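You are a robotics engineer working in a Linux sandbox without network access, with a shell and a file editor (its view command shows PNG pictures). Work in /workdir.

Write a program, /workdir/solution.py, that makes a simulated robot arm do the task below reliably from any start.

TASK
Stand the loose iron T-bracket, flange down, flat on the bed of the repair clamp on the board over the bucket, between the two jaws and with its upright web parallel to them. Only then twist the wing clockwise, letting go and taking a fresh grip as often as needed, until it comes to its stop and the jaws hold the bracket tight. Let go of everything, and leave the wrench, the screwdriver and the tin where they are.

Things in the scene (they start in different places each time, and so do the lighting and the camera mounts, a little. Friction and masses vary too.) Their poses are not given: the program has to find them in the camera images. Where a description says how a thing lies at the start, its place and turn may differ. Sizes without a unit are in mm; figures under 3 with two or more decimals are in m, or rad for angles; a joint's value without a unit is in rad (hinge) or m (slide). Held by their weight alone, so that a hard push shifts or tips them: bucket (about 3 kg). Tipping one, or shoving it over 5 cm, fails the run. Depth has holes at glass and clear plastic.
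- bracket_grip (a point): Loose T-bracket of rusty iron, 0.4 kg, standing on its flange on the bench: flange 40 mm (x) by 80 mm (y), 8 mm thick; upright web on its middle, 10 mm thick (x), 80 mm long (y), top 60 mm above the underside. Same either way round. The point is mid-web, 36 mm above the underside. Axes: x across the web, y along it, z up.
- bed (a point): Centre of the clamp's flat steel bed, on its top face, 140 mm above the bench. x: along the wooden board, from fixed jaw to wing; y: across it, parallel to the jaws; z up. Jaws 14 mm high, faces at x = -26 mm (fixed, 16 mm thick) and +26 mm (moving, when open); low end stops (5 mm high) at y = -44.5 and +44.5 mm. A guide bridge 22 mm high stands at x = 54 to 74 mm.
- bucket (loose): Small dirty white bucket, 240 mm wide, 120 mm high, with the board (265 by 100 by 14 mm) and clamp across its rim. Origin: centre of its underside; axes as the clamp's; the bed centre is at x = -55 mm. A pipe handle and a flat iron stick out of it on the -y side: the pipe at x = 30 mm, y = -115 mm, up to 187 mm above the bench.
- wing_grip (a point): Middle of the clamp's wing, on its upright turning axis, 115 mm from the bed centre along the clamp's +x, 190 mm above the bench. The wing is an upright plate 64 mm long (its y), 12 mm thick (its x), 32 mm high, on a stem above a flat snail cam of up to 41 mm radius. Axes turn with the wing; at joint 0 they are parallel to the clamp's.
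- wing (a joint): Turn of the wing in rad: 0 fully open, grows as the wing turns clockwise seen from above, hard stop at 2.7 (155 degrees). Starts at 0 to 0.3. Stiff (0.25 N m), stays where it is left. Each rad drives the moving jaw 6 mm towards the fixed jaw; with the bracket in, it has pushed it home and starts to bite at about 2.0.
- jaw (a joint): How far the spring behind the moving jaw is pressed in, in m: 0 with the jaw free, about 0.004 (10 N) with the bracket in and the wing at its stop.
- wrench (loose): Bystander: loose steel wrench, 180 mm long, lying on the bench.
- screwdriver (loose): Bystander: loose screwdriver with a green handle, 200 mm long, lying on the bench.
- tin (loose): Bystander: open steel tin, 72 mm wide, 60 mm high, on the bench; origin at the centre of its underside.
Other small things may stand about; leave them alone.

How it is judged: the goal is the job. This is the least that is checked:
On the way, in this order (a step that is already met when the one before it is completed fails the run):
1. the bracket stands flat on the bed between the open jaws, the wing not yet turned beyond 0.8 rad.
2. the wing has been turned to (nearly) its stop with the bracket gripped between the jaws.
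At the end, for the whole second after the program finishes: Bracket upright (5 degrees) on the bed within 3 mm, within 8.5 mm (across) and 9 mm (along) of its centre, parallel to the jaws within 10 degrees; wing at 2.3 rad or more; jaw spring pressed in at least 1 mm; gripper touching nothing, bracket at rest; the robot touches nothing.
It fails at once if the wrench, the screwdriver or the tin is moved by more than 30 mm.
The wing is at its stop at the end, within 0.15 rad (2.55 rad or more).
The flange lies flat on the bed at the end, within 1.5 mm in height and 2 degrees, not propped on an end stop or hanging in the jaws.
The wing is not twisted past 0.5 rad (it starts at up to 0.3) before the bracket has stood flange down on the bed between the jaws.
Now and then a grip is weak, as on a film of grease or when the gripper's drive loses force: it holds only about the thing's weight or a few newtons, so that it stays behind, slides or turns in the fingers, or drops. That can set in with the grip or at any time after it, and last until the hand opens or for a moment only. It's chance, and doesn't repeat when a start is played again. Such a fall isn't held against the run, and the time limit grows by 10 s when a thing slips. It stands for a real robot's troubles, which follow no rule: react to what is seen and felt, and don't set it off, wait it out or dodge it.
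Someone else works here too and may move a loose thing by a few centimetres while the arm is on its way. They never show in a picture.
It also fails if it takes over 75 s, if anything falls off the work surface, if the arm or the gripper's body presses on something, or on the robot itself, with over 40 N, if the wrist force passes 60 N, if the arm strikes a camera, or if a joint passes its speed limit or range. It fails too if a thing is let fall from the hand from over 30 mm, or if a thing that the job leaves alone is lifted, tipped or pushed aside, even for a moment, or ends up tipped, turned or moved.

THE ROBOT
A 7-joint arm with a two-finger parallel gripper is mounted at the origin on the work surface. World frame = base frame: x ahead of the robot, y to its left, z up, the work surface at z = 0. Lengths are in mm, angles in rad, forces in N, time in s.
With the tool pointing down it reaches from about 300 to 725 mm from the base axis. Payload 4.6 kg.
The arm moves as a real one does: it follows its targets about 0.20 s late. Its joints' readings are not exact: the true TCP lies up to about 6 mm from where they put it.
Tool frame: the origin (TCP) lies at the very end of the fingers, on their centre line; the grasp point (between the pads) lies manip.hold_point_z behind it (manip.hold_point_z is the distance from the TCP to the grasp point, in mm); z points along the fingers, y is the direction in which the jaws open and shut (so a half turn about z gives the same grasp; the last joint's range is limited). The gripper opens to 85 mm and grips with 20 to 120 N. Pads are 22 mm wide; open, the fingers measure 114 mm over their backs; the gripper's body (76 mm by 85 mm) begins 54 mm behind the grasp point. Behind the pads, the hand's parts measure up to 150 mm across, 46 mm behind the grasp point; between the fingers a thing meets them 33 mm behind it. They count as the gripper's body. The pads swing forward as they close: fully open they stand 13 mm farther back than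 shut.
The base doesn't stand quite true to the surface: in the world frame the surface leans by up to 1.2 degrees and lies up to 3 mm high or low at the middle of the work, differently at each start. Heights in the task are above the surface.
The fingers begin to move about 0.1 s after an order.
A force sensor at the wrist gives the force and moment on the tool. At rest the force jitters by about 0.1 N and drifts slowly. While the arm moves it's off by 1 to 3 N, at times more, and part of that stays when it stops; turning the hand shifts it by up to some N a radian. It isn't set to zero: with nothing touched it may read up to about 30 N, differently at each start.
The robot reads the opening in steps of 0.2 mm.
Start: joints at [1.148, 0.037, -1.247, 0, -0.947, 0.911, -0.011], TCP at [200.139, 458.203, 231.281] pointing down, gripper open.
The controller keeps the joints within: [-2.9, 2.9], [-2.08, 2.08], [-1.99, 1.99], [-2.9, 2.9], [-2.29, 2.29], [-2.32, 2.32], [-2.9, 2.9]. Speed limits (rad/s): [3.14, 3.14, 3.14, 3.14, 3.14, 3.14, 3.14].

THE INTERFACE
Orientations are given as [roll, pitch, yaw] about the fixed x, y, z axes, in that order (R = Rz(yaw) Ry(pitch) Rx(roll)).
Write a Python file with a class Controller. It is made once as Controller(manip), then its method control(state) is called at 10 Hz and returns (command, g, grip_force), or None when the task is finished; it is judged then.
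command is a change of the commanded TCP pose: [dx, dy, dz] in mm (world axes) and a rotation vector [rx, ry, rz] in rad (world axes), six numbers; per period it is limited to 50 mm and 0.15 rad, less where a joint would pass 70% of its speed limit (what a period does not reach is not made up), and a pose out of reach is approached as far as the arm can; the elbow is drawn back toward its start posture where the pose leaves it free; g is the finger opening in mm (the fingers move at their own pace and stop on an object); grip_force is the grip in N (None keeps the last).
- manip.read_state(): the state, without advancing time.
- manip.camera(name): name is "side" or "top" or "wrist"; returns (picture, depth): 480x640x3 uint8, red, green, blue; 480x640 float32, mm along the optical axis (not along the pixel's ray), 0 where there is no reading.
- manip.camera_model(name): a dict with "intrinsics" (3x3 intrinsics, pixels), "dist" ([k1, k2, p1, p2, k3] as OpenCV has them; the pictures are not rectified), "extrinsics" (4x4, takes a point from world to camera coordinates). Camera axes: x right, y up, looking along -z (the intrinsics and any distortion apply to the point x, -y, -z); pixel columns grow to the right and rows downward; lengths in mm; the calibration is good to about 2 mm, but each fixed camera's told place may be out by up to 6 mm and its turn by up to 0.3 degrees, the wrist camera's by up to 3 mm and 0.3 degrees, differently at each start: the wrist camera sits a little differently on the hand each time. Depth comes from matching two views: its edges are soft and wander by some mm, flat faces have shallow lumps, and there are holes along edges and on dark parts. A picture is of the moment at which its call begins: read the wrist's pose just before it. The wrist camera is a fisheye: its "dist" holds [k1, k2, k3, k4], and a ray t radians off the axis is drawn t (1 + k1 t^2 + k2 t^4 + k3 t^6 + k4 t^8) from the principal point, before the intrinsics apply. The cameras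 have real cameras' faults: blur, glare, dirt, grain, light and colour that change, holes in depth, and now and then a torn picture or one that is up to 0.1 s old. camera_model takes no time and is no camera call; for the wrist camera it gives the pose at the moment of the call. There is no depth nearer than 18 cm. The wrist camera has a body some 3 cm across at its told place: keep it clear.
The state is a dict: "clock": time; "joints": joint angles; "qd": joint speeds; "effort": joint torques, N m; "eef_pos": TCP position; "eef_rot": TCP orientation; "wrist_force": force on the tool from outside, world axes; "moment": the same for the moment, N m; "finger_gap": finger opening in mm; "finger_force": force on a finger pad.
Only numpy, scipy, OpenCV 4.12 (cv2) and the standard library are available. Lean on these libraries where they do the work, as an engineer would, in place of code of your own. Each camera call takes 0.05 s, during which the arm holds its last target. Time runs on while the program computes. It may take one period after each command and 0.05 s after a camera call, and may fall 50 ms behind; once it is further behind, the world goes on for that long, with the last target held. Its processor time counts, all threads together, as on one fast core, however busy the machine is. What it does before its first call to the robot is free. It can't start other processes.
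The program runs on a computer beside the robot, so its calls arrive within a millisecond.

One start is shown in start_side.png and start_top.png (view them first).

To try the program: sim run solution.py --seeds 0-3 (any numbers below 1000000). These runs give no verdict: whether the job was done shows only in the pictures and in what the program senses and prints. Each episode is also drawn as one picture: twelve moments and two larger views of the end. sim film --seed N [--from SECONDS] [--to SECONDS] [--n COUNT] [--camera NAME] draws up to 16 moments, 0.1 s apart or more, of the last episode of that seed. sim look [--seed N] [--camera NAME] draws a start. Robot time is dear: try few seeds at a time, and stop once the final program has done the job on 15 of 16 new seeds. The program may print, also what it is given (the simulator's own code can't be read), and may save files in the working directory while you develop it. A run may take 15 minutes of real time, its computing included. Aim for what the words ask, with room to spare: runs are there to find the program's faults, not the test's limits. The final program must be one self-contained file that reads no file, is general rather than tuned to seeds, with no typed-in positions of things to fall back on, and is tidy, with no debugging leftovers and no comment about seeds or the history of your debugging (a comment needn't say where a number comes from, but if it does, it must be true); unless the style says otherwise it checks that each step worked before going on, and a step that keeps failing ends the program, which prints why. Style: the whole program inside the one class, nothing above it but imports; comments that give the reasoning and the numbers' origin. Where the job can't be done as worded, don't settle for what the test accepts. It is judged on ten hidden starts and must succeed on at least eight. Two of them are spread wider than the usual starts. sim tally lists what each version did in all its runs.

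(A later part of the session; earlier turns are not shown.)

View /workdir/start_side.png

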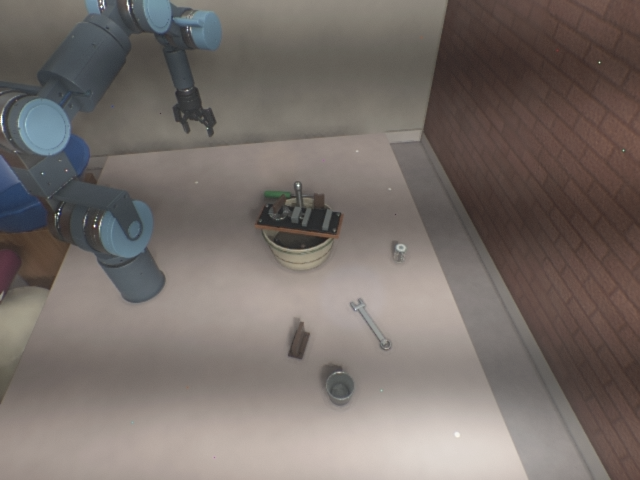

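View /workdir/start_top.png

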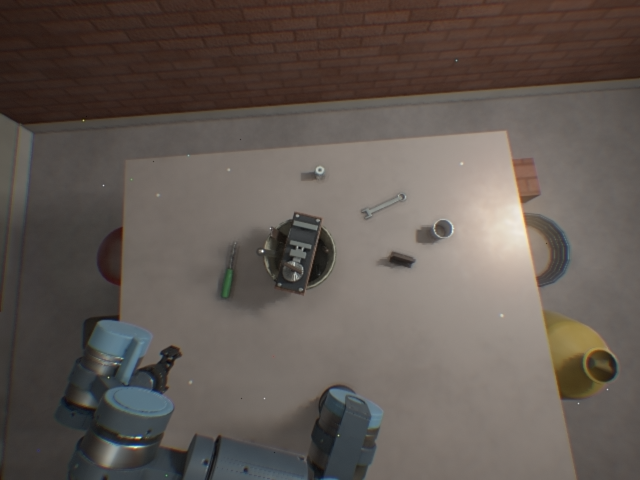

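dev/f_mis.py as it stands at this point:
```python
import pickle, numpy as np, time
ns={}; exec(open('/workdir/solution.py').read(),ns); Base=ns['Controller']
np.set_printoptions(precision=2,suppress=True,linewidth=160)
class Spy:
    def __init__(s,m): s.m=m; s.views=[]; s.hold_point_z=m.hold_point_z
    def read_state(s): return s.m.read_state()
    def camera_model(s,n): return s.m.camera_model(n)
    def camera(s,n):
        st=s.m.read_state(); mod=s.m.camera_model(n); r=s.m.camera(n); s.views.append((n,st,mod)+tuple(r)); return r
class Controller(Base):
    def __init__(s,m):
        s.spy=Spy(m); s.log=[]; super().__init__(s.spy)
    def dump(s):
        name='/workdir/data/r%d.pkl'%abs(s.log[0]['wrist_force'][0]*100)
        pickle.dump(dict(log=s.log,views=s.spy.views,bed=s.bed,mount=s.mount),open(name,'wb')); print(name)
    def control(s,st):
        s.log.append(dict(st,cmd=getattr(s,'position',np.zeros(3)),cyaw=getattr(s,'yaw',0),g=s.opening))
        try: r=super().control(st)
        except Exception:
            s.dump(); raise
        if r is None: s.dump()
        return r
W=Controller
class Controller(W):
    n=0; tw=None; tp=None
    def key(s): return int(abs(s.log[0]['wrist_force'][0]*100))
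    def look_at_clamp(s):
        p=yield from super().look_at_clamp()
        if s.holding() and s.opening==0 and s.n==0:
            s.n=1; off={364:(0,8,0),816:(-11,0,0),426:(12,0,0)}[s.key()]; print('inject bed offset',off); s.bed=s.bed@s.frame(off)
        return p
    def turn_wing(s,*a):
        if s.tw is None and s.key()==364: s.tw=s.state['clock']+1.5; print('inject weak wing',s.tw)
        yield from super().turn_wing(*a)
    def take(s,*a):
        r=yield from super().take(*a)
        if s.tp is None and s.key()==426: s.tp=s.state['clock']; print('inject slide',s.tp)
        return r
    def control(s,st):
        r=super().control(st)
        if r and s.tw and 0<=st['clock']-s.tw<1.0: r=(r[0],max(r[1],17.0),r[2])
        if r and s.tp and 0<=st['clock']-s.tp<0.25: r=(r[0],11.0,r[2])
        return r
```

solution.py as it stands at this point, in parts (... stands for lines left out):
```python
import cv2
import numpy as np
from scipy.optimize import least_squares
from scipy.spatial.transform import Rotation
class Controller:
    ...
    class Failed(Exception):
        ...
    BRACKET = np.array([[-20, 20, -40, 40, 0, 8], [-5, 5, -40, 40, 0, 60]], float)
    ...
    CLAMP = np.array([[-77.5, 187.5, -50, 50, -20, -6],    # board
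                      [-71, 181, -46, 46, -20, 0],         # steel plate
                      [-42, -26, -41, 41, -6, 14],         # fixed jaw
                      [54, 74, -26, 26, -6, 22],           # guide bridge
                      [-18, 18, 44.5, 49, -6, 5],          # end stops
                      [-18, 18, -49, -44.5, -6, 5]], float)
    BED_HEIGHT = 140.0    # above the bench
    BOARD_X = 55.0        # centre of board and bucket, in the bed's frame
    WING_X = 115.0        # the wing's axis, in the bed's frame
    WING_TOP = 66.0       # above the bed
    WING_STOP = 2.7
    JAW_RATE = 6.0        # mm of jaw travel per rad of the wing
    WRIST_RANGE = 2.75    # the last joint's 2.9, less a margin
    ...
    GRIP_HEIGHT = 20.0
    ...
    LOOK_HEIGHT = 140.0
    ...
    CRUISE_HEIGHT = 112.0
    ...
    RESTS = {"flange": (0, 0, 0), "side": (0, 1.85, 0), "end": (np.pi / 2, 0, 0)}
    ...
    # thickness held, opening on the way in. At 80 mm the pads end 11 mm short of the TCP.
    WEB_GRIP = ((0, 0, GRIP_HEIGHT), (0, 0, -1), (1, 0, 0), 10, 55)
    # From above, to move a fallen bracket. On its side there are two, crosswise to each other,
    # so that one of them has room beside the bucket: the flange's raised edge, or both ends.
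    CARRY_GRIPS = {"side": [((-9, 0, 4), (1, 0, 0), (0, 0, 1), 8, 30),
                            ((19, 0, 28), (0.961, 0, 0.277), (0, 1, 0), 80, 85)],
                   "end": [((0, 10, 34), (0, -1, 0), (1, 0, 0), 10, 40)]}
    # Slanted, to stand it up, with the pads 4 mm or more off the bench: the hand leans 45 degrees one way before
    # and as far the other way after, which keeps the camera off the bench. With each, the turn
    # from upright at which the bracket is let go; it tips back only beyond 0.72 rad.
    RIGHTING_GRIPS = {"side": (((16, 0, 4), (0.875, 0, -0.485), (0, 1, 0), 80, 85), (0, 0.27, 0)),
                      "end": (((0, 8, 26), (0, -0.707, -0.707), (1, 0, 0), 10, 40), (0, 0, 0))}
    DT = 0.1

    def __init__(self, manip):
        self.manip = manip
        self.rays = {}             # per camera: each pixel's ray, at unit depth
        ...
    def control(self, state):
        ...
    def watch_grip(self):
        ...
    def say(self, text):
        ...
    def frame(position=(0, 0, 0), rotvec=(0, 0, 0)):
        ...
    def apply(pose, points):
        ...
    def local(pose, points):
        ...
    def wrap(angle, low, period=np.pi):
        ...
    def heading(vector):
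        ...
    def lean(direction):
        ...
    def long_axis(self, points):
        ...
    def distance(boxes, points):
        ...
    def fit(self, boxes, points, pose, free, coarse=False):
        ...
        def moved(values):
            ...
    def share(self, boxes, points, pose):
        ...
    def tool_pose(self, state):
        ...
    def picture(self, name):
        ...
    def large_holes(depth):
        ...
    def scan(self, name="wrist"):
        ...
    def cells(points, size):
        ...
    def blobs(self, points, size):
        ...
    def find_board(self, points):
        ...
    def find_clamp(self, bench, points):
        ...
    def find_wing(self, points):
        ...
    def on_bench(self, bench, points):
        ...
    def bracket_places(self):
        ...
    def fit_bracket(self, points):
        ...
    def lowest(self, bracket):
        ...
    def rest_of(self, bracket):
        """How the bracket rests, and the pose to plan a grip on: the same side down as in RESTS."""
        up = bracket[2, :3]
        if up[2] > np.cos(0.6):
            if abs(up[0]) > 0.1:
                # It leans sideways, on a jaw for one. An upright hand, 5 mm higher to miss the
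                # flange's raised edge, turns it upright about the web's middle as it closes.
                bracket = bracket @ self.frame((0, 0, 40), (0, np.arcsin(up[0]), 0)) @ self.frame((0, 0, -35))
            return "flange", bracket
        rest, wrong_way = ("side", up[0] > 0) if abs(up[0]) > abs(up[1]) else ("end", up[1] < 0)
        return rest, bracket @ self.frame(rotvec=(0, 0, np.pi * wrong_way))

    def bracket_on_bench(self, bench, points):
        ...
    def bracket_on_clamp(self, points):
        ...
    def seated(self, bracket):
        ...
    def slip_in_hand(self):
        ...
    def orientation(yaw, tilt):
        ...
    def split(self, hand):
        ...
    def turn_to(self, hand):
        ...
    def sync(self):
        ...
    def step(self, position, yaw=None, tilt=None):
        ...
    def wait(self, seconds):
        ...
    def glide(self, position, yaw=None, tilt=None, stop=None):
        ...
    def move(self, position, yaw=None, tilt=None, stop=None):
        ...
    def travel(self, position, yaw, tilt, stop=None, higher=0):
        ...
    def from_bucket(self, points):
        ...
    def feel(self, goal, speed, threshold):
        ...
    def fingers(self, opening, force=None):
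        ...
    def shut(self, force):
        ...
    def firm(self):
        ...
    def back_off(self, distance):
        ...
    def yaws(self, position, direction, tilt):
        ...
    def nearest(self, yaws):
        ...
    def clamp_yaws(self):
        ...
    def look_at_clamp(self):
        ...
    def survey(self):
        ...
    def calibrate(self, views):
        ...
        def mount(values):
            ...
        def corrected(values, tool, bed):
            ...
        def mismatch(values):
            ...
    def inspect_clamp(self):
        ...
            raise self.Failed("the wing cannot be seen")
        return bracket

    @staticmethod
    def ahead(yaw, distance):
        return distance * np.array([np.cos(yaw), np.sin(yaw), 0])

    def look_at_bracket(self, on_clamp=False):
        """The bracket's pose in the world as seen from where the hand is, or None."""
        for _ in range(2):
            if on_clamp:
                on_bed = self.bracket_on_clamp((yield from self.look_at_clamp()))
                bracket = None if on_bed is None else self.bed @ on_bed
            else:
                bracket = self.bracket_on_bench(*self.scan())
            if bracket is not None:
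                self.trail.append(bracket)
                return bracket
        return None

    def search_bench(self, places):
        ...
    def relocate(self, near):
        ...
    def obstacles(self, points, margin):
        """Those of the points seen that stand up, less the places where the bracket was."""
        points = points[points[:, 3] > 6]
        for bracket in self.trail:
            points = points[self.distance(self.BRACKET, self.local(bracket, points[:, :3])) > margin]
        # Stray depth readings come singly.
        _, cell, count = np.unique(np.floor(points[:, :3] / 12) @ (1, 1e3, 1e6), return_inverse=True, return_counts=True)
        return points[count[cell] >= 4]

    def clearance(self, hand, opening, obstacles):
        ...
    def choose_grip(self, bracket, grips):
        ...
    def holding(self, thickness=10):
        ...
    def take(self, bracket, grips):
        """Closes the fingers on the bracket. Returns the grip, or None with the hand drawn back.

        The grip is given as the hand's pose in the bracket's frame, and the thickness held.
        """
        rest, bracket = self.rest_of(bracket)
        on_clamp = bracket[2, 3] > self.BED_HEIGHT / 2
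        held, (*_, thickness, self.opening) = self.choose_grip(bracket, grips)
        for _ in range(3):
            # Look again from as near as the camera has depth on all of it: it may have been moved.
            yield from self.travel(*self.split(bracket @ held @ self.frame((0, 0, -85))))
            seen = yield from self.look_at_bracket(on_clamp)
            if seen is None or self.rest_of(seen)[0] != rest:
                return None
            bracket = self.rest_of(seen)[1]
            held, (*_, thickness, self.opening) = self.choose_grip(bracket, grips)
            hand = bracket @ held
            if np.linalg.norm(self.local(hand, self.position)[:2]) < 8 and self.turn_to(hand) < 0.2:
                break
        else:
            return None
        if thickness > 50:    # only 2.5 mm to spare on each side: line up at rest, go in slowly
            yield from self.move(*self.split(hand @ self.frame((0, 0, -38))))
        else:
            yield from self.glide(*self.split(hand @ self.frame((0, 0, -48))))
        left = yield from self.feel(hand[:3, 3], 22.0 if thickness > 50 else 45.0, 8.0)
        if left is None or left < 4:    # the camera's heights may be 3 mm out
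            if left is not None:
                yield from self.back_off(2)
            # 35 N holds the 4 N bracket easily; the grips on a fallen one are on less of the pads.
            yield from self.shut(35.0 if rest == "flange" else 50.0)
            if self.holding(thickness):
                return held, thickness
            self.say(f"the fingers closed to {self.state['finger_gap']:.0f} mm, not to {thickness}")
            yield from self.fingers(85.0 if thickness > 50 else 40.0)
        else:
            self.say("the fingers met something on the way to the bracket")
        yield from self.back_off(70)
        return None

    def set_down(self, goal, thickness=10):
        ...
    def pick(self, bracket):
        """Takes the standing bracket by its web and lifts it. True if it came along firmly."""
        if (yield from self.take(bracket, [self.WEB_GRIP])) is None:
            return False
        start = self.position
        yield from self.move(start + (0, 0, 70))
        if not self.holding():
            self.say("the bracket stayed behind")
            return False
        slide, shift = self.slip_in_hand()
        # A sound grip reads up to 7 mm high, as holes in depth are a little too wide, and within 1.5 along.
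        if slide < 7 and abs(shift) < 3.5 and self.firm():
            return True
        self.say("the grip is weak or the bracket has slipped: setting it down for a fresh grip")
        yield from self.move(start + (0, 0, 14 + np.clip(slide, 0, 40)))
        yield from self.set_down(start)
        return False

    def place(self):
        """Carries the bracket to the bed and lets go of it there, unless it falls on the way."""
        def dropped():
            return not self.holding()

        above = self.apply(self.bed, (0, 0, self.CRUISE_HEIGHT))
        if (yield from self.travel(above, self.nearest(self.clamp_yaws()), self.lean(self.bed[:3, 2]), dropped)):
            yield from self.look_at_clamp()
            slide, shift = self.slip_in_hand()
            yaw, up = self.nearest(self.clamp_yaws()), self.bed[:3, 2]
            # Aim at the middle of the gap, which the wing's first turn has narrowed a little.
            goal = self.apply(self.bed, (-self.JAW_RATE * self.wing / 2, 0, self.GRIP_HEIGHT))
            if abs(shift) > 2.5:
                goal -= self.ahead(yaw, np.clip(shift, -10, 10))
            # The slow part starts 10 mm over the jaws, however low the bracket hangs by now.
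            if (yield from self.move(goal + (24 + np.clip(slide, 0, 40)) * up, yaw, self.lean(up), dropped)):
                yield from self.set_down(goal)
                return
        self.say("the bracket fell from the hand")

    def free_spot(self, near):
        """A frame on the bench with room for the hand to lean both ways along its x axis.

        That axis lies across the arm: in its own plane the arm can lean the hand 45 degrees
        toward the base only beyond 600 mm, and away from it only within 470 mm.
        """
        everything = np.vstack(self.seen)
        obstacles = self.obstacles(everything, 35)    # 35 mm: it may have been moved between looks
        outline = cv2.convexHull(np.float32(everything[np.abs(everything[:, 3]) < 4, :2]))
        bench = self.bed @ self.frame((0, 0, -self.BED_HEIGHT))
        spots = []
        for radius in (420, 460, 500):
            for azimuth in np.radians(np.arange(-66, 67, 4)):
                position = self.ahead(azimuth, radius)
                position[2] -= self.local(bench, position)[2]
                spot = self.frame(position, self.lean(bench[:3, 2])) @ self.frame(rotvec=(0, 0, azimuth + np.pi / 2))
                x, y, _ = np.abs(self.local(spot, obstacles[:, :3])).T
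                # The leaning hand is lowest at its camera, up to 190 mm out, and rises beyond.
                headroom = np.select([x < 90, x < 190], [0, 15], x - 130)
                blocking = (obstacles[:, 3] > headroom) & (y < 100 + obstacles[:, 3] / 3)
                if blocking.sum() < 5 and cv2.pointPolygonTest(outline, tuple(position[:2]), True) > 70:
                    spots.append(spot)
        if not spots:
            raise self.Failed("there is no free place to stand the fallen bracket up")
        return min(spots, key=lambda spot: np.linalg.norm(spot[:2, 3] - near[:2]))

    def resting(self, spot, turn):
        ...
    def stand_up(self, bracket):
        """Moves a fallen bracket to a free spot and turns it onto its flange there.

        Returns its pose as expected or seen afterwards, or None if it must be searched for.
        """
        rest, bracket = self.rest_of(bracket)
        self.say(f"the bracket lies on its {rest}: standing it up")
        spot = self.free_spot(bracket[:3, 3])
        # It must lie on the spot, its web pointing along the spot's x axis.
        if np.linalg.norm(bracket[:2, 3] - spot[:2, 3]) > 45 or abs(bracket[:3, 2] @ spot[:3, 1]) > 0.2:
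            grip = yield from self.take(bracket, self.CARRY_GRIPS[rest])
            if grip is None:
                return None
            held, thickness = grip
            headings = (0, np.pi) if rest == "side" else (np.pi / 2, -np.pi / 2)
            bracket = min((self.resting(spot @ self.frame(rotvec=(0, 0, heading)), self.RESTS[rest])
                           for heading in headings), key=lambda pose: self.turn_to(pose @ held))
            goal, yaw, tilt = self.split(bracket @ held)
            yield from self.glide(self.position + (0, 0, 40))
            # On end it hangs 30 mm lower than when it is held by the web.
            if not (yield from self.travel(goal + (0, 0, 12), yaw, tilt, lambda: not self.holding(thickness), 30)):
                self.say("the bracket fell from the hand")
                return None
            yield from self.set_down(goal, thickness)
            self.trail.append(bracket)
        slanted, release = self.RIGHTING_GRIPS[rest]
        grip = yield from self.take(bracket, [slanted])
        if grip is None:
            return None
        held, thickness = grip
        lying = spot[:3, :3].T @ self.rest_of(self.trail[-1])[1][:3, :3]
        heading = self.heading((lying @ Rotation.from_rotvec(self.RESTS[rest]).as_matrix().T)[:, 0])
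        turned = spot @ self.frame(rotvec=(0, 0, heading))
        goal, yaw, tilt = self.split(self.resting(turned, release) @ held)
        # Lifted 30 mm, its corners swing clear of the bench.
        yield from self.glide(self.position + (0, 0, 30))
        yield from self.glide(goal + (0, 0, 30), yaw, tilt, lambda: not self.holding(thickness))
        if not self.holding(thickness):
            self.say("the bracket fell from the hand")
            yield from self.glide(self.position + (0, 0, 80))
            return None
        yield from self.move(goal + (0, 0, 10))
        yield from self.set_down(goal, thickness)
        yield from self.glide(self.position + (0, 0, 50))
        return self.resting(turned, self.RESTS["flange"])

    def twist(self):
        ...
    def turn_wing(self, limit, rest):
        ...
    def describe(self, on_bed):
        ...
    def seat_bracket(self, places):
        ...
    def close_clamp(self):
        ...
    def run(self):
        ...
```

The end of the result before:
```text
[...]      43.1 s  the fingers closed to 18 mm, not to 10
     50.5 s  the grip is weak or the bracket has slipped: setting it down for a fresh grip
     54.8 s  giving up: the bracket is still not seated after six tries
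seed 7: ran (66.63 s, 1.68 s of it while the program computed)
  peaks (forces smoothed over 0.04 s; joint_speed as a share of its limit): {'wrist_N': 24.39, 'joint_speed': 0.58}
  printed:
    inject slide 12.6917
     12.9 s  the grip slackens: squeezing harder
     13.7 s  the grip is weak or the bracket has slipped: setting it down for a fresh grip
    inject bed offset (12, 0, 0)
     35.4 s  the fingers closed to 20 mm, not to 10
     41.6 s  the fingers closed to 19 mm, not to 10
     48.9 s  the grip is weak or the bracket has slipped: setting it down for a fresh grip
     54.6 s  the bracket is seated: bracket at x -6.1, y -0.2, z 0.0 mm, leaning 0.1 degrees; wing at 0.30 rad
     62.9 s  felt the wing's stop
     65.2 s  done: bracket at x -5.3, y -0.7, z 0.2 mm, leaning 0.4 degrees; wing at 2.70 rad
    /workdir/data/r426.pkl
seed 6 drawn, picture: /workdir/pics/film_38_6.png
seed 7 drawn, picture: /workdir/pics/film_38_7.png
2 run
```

```bash
cd /workdir; python3 - <<'E'
s=open('solution.py').read()
def rep(a,b):
    global s
    assert s.count(a)==1,a
    s=s.replace(a,b)
def between(a,b,new):
    global s
    i=s.index(a); j=s.index(b,i); s=s[:i]+new+s[j:]
between("    # Slanted, to stand it up","    RIGHTING_GRIPS",'''    # Slanted, to stand it up, with the pads some 4 mm off the bench. The hand leans 45 degrees
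    # one way before and as far the other way after, which keeps the camera off the bench too.
    # With each grip, the turn from upright at which the bracket is let go; it would tip back
    # only beyond 0.72 rad.
''')
rep("turns it upright about the web's middle as it closes.","turns it upright about the web's middle as it lifts.")
rep('''            if self.holding(thickness):
                return held, thickness
''','''            # A web that leans on something wedges the fingers up to 20 mm apart until it is lifted.
            wedged = rest == "flange" and abs(seen[2, 0]) > 0.1 and 10 < self.state["finger_gap"] < 26
            if self.holding(thickness) or wedged:
                return held, thickness
''')
rep("on_clamp = bracket[2, 3] > self.BED_HEIGHT / 2\n","on_clamp = self.on_clamp(bracket)\n")
rep('''    def look_at_bracket(''','''    def on_clamp(self, bracket):
        return bracket[2, 3] > self.BED_HEIGHT / 2

    def look_at_bracket(''')
between("        slide, shift = self.slip_in_hand()\n        # A sound","        if slide < 7",'''        if self.on_clamp(bracket):
            return True    # however it hangs, the bed is the nearest place to set it down
        slide, shift = self.slip_in_hand()
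        # A sound grip reads a slide of -7 to 1 mm and a shift of up to 1.5 mm.
''')
between('''        def dropped():''',"    def free_spot",'''        above = self.apply(self.bed, (0, 0, self.CRUISE_HEIGHT))
        yield from self.travel(above, self.nearest(self.clamp_yaws()), self.lean(self.bed[:3, 2]),
                               lambda: not self.holding())
        if self.holding():
            yield from self.look_at_clamp()
            slide, shift = self.slip_in_hand()
            yaw, up = self.nearest(self.clamp_yaws()), self.bed[:3, 2]
            # Aim at the middle of the gap, which the wing's first turn has narrowed a little.
            goal = self.apply(self.bed, (-self.JAW_RATE * self.wing / 2, 0, self.GRIP_HEIGHT))
            if abs(shift) > 2.5:
                goal -= self.ahead(yaw, np.clip(shift, -10, 10))
            # The slow part starts 10 mm over the jaws, however low the bracket hangs by now, or
            # at once if the grip slackens, lest the hand run into a bracket that has slid.
            felt = self.state["finger_force"]
            if not (yield from self.move(goal + (24 + np.clip(slide, 0, 40)) * up, yaw, self.lean(up),
                                         lambda: self.state["finger_force"] <= 0.6 * felt)):
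                yield self.step(self.state["eef_pos"], yaw, self.lean(up))
                yield from self.wait(0.4)
            if self.holding():
                yield from self.set_down(goal)
                return
        self.say("the bracket fell from the hand")

''')
rep('''        _, cell, count = np.unique(np.floor(points[:, :3] / 12) @ (1, 1e3, 1e6), return_inverse=True, return_counts=True)
''','''        cubes = np.floor(points[:, :3] / 12) @ (1, 1e3, 1e6)
        _, cell, count = np.unique(cubes, return_inverse=True, return_counts=True)
''')
rep("toward the base only beyond 600 mm, and away from it only within 470 mm.","toward the base only beyond about 600 mm, and away from it only within about 470 mm.")
open('solution.py','w').write(s)
E
sed -i 's/views=s.spy.views,//' dev/f_mis.py; sim run dev/f_mis.py --seeds 6-7; sed -n 545,705p solution.py; sed -n '905,$p' solution.py
```

```text
seed 6: ran (46.6 s, 0.65 s of it while the program computed)
  peaks (forces smoothed over 0.04 s; joint_speed as a share of its limit): {'wrist_N': 23.27, 'joint_speed': 0.46}
  printed:
    inject bed offset (-11, 0, 0)
     32.1 s  the bracket is seated: bracket at x -1.0, y 0.2, z -0.0 mm, leaning 0.0 degrees; wing at 0.11 rad
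     42.9 s  felt the wing's stop
     45.2 s  done: bracket at x -5.5, y -0.1, z -0.1 mm, leaning 0.8 degrees; wing at 2.71 rad
    /workdir/data/r816.pkl
seed 7: ran (55.3 s, 0.6 s of it while the program computed)
  peaks (forces smoothed over 0.04 s; joint_speed as a share of its limit): {'wrist_N': 22.47, 'joint_speed': 0.57}
  printed:
    inject slide 12.6083
     12.8 s  the grip slackens: squeezing harder
     13.6 s  the grip is weak or the bracket has slipped: setting it down for a fresh grip
    inject bed offset (12, 0, 0)
     43.4 s  the bracket is seated: bracket at x -1.5, y -0.6, z 0.0 mm, leaning 0.2 degrees; wing at 0.29 rad
     51.6 s  felt the wing's stop
     53.9 s  done: bracket at x -5.1, y -0.2, z 0.0 mm, leaning 0.8 degrees; wing at 2.69 rad
    /workdir/data/r426.pkl
seed 6 drawn, picture: /workdir/pics/film_40_6.png
seed 7 drawn, picture: /workdir/pics/film_40_7.png
2 run

    def yaws(self, position, direction, tilt):
        """The hand's yaws, within the last joint's range, that lay its x axis along a line."""
        azimuth = self.heading(position)
        yaw = self.wrap(self.heading(Rotation.from_rotvec(-tilt).apply(direction)), azimuth - self.WRIST_RANGE)
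        return [option for option in (yaw, yaw + np.pi) if option <= azimuth + self.WRIST_RANGE]

    def nearest(self, yaws):
        return min(yaws, key=lambda yaw: abs(yaw - self.yaw))

    def clamp_yaws(self):
        """The yaws at which the fingers shut the way the clamp's jaws do."""
        return self.yaws(self.bed[:3, 3], self.bed[:3, 1], self.lean(self.bed[:3, 2]))

    # ------------------------------------------------------------------- looking

    def look_at_clamp(self):
        """Updates the bed's pose from where the hand is. Returns the points in the bed's frame."""
        for _ in range(4):
            bench, points = self.scan()
            bed = self.find_clamp(bench, points)
            if bed is not None:
                self.bed = bed
                return self.local(np.linalg.inv(bench) @ bed, points)
            yield from self.wait(0.1)
        raise self.Failed("the wrist camera does not find the clamp")

    def survey(self):
        """Finds the clamp and calibrates the wrist camera. Returns where the bracket may be."""
        for name in ("top", "side", "top", "side"):
            bench, points = self.scan(name)
            board = self.find_board(points)
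            if board is not None:
                break
        else:
            raise self.Failed("the fixed cameras do not find the board")
        board = bench @ board
        # Which way round the clamp lies is not known yet, and does not matter for masking it.
        self.bed = board @ self.frame((-self.BOARD_X, 0, 0))
        places = self.bracket_places()
        yaws = self.clamp_yaws()
        self.bed = None
        above = self.apply(board, (0, 0, self.LOOK_HEIGHT + 10))
        if len(yaws) < 2:
            yaws = self.heading(above) + np.array([-np.pi / 2, np.pi / 2])
        views = []
        for yaw in (yaws[1], yaws[0], yaws[1]):
            yield from self.move(above, yaw, self.lean(board[:3, 2]))
            points = yield from self.look_at_clamp()
            self.wing = self.find_wing(points) or self.wing
            views.append((self.tool_pose(self.state), self.bed))
            if len(views) > 1 and self.calibrate(views[-2:]):
                return places
        raise self.Failed("views of the clamp from opposite sides keep disagreeing")

    def calibrate(self, views):
        """Finds the wrist camera's true place from two views of the clamp, half a turn apart.

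        Only the last joint turns between them, so any disagreement is the camera's. Left
        alone, its 3 mm would use up most of the 4.5 mm the flange has to spare on the bed.
        """
        marks = self.CLAMP[0, [[0, 2, 5], [0, 3, 5], [1, 2, 5], [1, 3, 5]]]    # the board's corners

        def mount(values):
            return self.frame((values[0], values[1], 0), (values[2] / 100, values[3] / 100, 0))

        def corrected(values, tool, bed):
            return tool @ mount(values) @ np.linalg.inv(tool) @ bed

        def mismatch(values):
            first, second = (self.apply(corrected(values, *view), marks) for view in views)
            return (first - second).ravel()

        result = least_squares(mismatch, np.zeros(4))
        if np.hypot(*result.x[:2]) > 6 or np.abs(result.fun).max() > 3:
            return False    # more than the mount can be out: the bucket was moved in between
        self.mount = mount(result.x)
        self.bed = corrected(result.x, *views[-1])
        return True

    def inspect_clamp(self):
        """Reads the wing's turn. Returns the bracket's pose in the bed's frame, or None."""
        yaw = self.nearest(self.clamp_yaws())
        # The camera sits 76 mm out along the hand's x; this brings it nearly over the board.
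        above = self.apply(self.bed, (self.BOARD_X, 0, self.LOOK_HEIGHT)) - self.ahead(yaw, 50)
        yield from self.travel(above, yaw, self.lean(self.bed[:3, 2]))
        wing = None
        for _ in range(3):    # one poor picture must not undo a good placing
            points = yield from self.look_at_clamp()
            wing = self.find_wing(points)
            if wing is not None:
                self.wing = wing
                bracket = self.bracket_on_clamp(points)
                if bracket is not None:
                    self.trail.append(self.bed @ bracket)
                if self.seated(bracket):
                    break
        if wing is None:
            raise self.Failed("the wing cannot be seen")
        return bracket

    @staticmethod
    def ahead(yaw, distance):
        return distance * np.array([np.cos(yaw), np.sin(yaw), 0])

    def on_clamp(self, bracket):
        return bracket[2, 3] > self.BED_HEIGHT / 2

    def look_at_bracket(self, on_clamp=False):
        """The bracket's pose in the world as seen from where the hand is, or None."""
        for _ in range(2):
            if on_clamp:
                on_bed = self.bracket_on_clamp((yield from self.look_at_clamp()))
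                bracket = None if on_bed is None else self.bed @ on_bed
            else:
                bracket = self.bracket_on_bench(*self.scan())
            if bracket is not None:
                self.trail.append(bracket)
                return bracket
        return None

    def search_bench(self, places):
        """Visits the likeliest places in reach until the wrist camera recognises the bracket."""
        for place in [place for place in places if 280 < np.linalg.norm(place[:2, 3]) < 740][:3]:
            tilt = self.lean(place[:3, 2])
            yaw = self.nearest(self.yaws(place[:3, 3], place[:3, 1], tilt))
            # From cruising height, which is safe whatever the thing turns out to be.
            above = self.apply(place, (0, 0, self.BED_HEIGHT + self.CRUISE_HEIGHT)) - self.ahead(yaw, 30)
            reach = np.linalg.norm(above[:2])
            above[:2] *= np.clip(reach, 330, 690) / reach
            yield from self.travel(above, yaw, tilt)
            bracket = yield from self.look_at_bracket()
            if bracket is not None:
                return bracket
        return None

    def relocate(self, near):
        """Finds the bracket after it has left the hand near a position, or returns None."""
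        self.opening = 85.0
        # If it is on the bench, it is below that position or, from over the bucket, beside that.
        x, y, _ = self.local(self.bed, near) - (self.BOARD_X, 0, 0)
        outward = max(1, 190 / max(np.hypot(x, y), 1))
        below = self.bed @ self.frame((self.BOARD_X + x * outward, y * outward, -self.BED_HEIGHT))
        below[:3, :3] = (Rotation.from_rotvec(self.lean(below[:3, 2]))    # no need to turn the hand
                         * Rotation.from_euler("z", self.yaw - np.pi / 2)).as_matrix()
        for on_clamp in (True, False) if self.from_bucket(near) < 140 else (False, True):
            if on_clamp:
                on_bed = yield from self.inspect_clamp()
                bracket = (yield from self.look_at_bracket()) if on_bed is None else self.bed @ on_bed
            else:
                bracket = yield from self.search_bench([below])
            if bracket is not None:
                return bracket
        return (yield from self.search_bench(self.bracket_places()))

    # ------------------------------------------------------------------- handling

    def obstacles(self, points, margin):
        """Those of the points seen that stand up, less the places where the bracket was."""
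        points = points[points[:, 3] > 6]
        for bracket in self.trail:
        held, thickness = grip
        lying = spot[:3, :3].T @ self.rest_of(self.trail[-1])[1][:3, :3]
        heading = self.heading((lying @ Rotation.from_rotvec(self.RESTS[rest]).as_matrix().T)[:, 0])
        turned = spot @ self.frame(rotvec=(0, 0, heading))
        goal, yaw, tilt = self.split(self.resting(turned, release) @ held)
        # Lifted 30 mm, its corners swing clear of the bench.
        yield from self.glide(self.position + (0, 0, 30))
        yield from self.glide(goal + (0, 0, 30), yaw, tilt, lambda: not self.holding(thickness))
        if not self.holding(thickness):
            self.say("the bracket fell from the hand")
            yield from self.glide(self.position + (0, 0, 80))
            return None
        yield from self.move(goal + (0, 0, 10))
        yield from self.set_down(goal, thickness)
        yield from self.glide(self.position + (0, 0, 50))
        return self.resting(turned, self.RESTS["flange"])

    def twist(self):
        """Takes a grip on the wing, turns it as far as that grip goes, and lets go."""
        self.opening = 65.0
        for _ in range(2):
            before, up = self.bed, self.bed[:3, 2]
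            # The fingertips stay 6 mm above the plate's lower edge, clear of its stem.
            grip = self.apply(self.bed, (self.WING_X, 0, self.WING_TOP - 26))
            plate = Rotation.from_rotvec(-self.wing * up).apply(self.bed[:3, 1])
            # Clockwise means falling yaw: take the nearest grip that has room for the rest.
            limit = self.heading(grip) - self.WRIST_RANGE
            yaws = self.yaws(grip, plate, self.lean(up))
            yaw = self.nearest([y for y in yaws if y - limit > self.WING_STOP + 0.08 - self.wing] or yaws[-1:])
            yield from self.move(grip + 50 * up, yaw, self.lean(up))
            yield from self.look_at_clamp()
            shift = self.apply(self.bed, (self.WING_X, 0, 0)) - self.apply(before, (self.WING_X, 0, 0))
            if np.linalg.norm(shift) < 2.5:
                self.bed = before    # not moved, and that view was the better one
                break
        else:
            return
        if (yield from self.feel(grip, 45.0, 8.0)) is not None:
            self.say("the fingers met something on the way down to the wing")
        else:
            rest = self.state["wrist_force"]
            yield from self.shut(60.0)    # on 22 mm pads, about 1.3 N m before they are prised apart
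            yield from self.turn_wing(limit, rest)
            yield from self.fingers(45.0)
        yield from self.back_off(50)

    def turn_wing(self, limit, rest):
        """Turns the gripped wing until its stop is felt, the grip fails or the wrist runs out."""
        stop_yaw = self.yaw - (self.WING_STOP - self.wing)
        up = self.bed[:3, 2]
        speed, moments = 0.0, []
        while self.yaw > max(limit, stop_yaw - 0.08):
            left = self.yaw - stop_yaw
            speed = min(speed + 0.2, 0.8, max(0.08, 2.5 * (left - 0.04)))
            yield self.step(self.position, self.yaw - speed * self.DT)
            # The stop shows as a sudden rise over the wing's own 0.25 N m. The bucket starts to
            # turn on the bench at about 0.5 N m, so the last stretch is crept and the rise is
            # taken against the recent past, which leaves out the sensor's slow drift.
            moments.append(self.state["moment"] @ up)
            if left < 0.15 and len(moments) > 5 and moments[-1] - np.median(moments[-6:-2]) > 0.09:
                self.say("felt the wing's stop")
                break
            # The plate is 12 mm thick; it prises weak fingers apart instead of turning.
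            if not 7 < self.state["finger_gap"] < 15.5:
                self.say("the grip on the wing has given way")
                break
            if np.linalg.norm(self.state["wrist_force"] - rest) > 35:
                self.say("the wing binds")
                break
        yield self.step(self.position, self.yaw + 2 * speed * self.DT)    # take back the target's lead

    # ------------------------------------------------------------------- the job

    def describe(self, on_bed):
        x, y, z = on_bed[:3, 3]
        lean = np.degrees(np.linalg.norm(self.lean(on_bed[:3, 2])))
        return f"bracket at x {x:.1f}, y {y:.1f}, z {z:.1f} mm, leaning {lean:.1f} degrees; wing at {self.wing:.2f} rad"

    def seat_bracket(self, places):
        """Repeats pick and place, from wherever the bracket is, until it is seen seated."""
        bracket = yield from self.search_bench(places)
        if bracket is None:    # the arm may have hidden it at the start
            bracket = yield from self.search_bench(self.bracket_places())
        for _ in range(6):
            if bracket is None:
                raise self.Failed("the bracket is neither on the bench nor on the clamp")
            if self.rest_of(bracket)[0] != "flange":
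                bracket = yield from self.stand_up(bracket)
            else:
                if (yield from self.pick(bracket)):
                    yield from self.place()
                bracket = None
            if bracket is None:
                bracket = yield from self.relocate(self.state["eef_pos"])
                on_bed = None if bracket is None else np.linalg.inv(self.bed) @ bracket
                if self.seated(on_bed):
                    self.say(f"the bracket is seated: {self.describe(on_bed)}")
                    return
        raise self.Failed("the bracket is still not seated after six tries")

    def close_clamp(self):
        """Twists the wing, with fresh grips as needed, until it is seen at its stop."""
        for _ in range(4):
            yield from self.twist()
            self.opening = 85.0
            on_bed = yield from self.inspect_clamp()
            if not self.seated(on_bed):
                raise self.Failed("the bracket left its seat while the jaws closed")
            if self.wing > self.WING_STOP - 0.08:    # the reading is good to about 0.03 rad
                self.say(f"done: {self.describe(on_bed)}")
                return
        raise self.Failed(f"the wing does not go beyond {self.wing:.2f} rad")

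    def run(self):
        self.sync()
        try:
            places = yield from self.survey()
            yield from self.seat_bracket(places)
            yield from self.close_clamp()
        except self.Failed as failure:
            self.say(f"giving up: {failure}")
```

```bash
cd /workdir; python3 - <<'E'
s=open('solution.py').read()
def rep(a,b):
    global s
    assert s.count(a)==1,a
    s=s.replace(a,b)
rep('''turns it as far as that grip goes, and lets go."""''','''turns it as far as that grip goes, and lets go. True if at its stop."""''')
rep('''        else:
            return
        if (yield from self.feel(grip, 45.0, 8.0))''','''        else:
            return False
        stopped = False
        if (yield from self.feel(grip, 45.0, 8.0))''')
rep("            yield from self.turn_wing(limit, rest)","            stopped = yield from self.turn_wing(limit, rest)")
rep("        yield from self.back_off(50)\n","        yield from self.back_off(50)\n        return stopped\n")
rep('"""Turns the gripped wing until its stop is felt, the','"""Turns the gripped wing until its stop is felt (True), the')
rep("speed, moments = 0.0, []","speed, moments, stopped = 0.0, [], False")
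rep('''                self.say("felt the wing's stop")
''','''                self.say("felt the wing's stop")
                stopped = True
''')
rep("self.yaw + 2 * speed * self.DT)    # take back the target's lead\n","self.yaw + 0.18 * speed)    # take back most of the target's 0.2 s lead\n        return stopped\n")
rep("            yield from self.twist()\n","            stopped = yield from self.twist()\n")
rep("            if self.wing > self.WING_STOP - 0.08:    # the reading is good to about 0.03 rad\n","            # The reading is good to about 0.03 rad; without the feel of the stop it must be that close.\n            if self.wing > self.WING_STOP - (0.08 if stopped else 0.03):\n")
rep("The bucket starts to\n            # turn on the bench at about 0.5 N m,","The bucket can start to\n            # turn on the bench at about 0.5 N m,")
open('solution.py','w').write(s)
E
sim run solution.py --seeds 100-107
```

```text
seed 100: ran (35.93 s, 0.28 s of it while the program computed)
  peaks (forces smoothed over 0.04 s; joint_speed as a share of its limit): {'wrist_N': 28.67, 'joint_speed': 0.45}
  printed:
     21.5 s  the bracket is seated: bracket at x -1.0, y -0.9, z -0.1 mm, leaning 0.8 degrees; wing at 0.16 rad
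     32.2 s  felt the wing's stop
     34.5 s  done: bracket at x -4.5, y -0.5, z -0.3 mm, leaning 1.3 degrees; wing at 2.69 rad
seed 101: ran (42.23 s, 0.28 s of it while the program computed)
  peaks (forces smoothed over 0.04 s; joint_speed as a share of its limit): {'wrist_N': 18.17, 'joint_speed': 0.46}
  printed:
     21.8 s  the bracket is seated: bracket at x -0.0, y -1.3, z -0.3 mm, leaning 0.6 degrees; wing at 0.10 rad
     31.1 s  felt the wing's stop
     38.5 s  felt the wing's stop
     40.8 s  done: bracket at x -5.2, y -0.5, z -0.2 mm, leaning 0.6 degrees; wing at 2.70 rad
seed 102: ran (37.87 s, 0.07 s of it while the program computed)
  peaks (forces smoothed over 0.04 s; joint_speed as a share of its limit): {'wrist_N': 18.45, 'joint_speed': 0.52}; upsets: ['bracket was moved 26 mm at 9.0 s']
  printed:
     23.0 s  the bracket is seated: bracket at x -1.5, y -0.9, z -0.3 mm, leaning 0.3 degrees; wing at 0.23 rad
     36.5 s  done: bracket at x -5.0, y -1.2, z -0.3 mm, leaning 0.7 degrees; wing at 2.70 rad
seed 103: ran (37.2 s, 0.1 s of it while the program computed)
  peaks (forces smoothed over 0.04 s; joint_speed as a share of its limit): {'wrist_N': 19.49, 'joint_speed': 0.48}; upsets: ['bracket was moved 18 mm at 8.8 s']
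  printed:
     22.9 s  the bracket is seated: bracket at x -1.5, y -0.6, z -0.0 mm, leaning 0.3 degrees; wing at 0.22 rad
     33.5 s  felt the wing's stop
     35.9 s  done: bracket at x -5.3, y -0.8, z -0.1 mm, leaning 1.0 degrees; wing at 2.71 rad
seed 104: ran (37.48 s, 0.23 s of it while the program computed)
  peaks (forces smoothed over 0.04 s; joint_speed as a share of its limit): {'wrist_N': 11.29, 'joint_speed': 0.45}
  printed:
     23.1 s  the bracket is seated: bracket at x -0.7, y -1.2, z -0.2 mm, leaning 0.4 degrees; wing at 0.18 rad
     33.8 s  felt the wing's stop
     36.1 s  done: bracket at x -4.9, y -0.4, z -0.3 mm, leaning 1.0 degrees; wing at 2.71 rad
seed 105: ran (37.02 s, 0.12 s of it while the program computed)
  peaks (forces smoothed over 0.04 s; joint_speed as a share of its limit): {'wrist_N': 20.49, 'joint_speed': 0.46}; upsets: ['bracket was moved 29 mm at 9.0 s']
  printed:
     22.8 s  the bracket is seated: bracket at x -1.4, y -0.9, z -0.1 mm, leaning 0.2 degrees; wing at 0.22 rad
     33.3 s  felt the wing's stop
     35.6 s  done: bracket at x -4.3, y -2.2, z -0.3 mm, leaning 1.2 degrees; wing at 2.68 rad
seed 106: ran (36.02 s, 0.07 s of it while the program computed)
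  peaks (forces smoothed over 0.04 s; joint_speed as a share of its limit): {'wrist_N': 31.75, 'joint_speed': 0.47}
  printed:
     21.8 s  the bracket is seated: bracket at x -1.3, y -0.7, z -0.1 mm, leaning 0.1 degrees; wing at 0.21 rad
     32.4 s  felt the wing's stop
     34.7 s  done: bracket at x -4.7, y -0.7, z -0.3 mm, leaning 1.1 degrees; wing at 2.70 rad
seed 107: ran (36.16 s, 0.31 s of it while the program computed)
  peaks (forces smoothed over 0.04 s; joint_speed as a share of its limit): {'wrist_N': 21.95, 'joint_speed': 0.64}
  printed:
     22.0 s  the bracket is seated: bracket at x -1.7, y -0.4, z -0.2 mm, leaning 0.2 degrees; wing at 0.28 rad
     32.5 s  felt the wing's stop
     34.8 s  done: bracket at x -3.8, y 0.6, z -0.3 mm, leaning 1.9 degrees; wing at 2.71 rad
seed 100 drawn, picture: /workdir/pics/film_48_100.png
seed 101 drawn, picture: /workdir/pics/film_48_101.png
seed 102 drawn, picture: /workdir/pics/film_48_102.png
seed 103 drawn, picture: /workdir/pics/film_48_103.png
seed 104 drawn, picture: /workdir/pics/film_48_104.png
seed 105 drawn, picture: /workdir/pics/film_48_105.png
seed 106 drawn, picture: /workdir/pics/film_48_106.png
seed 107 drawn, picture: /workdir/pics/film_48_107.png
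8 run
```

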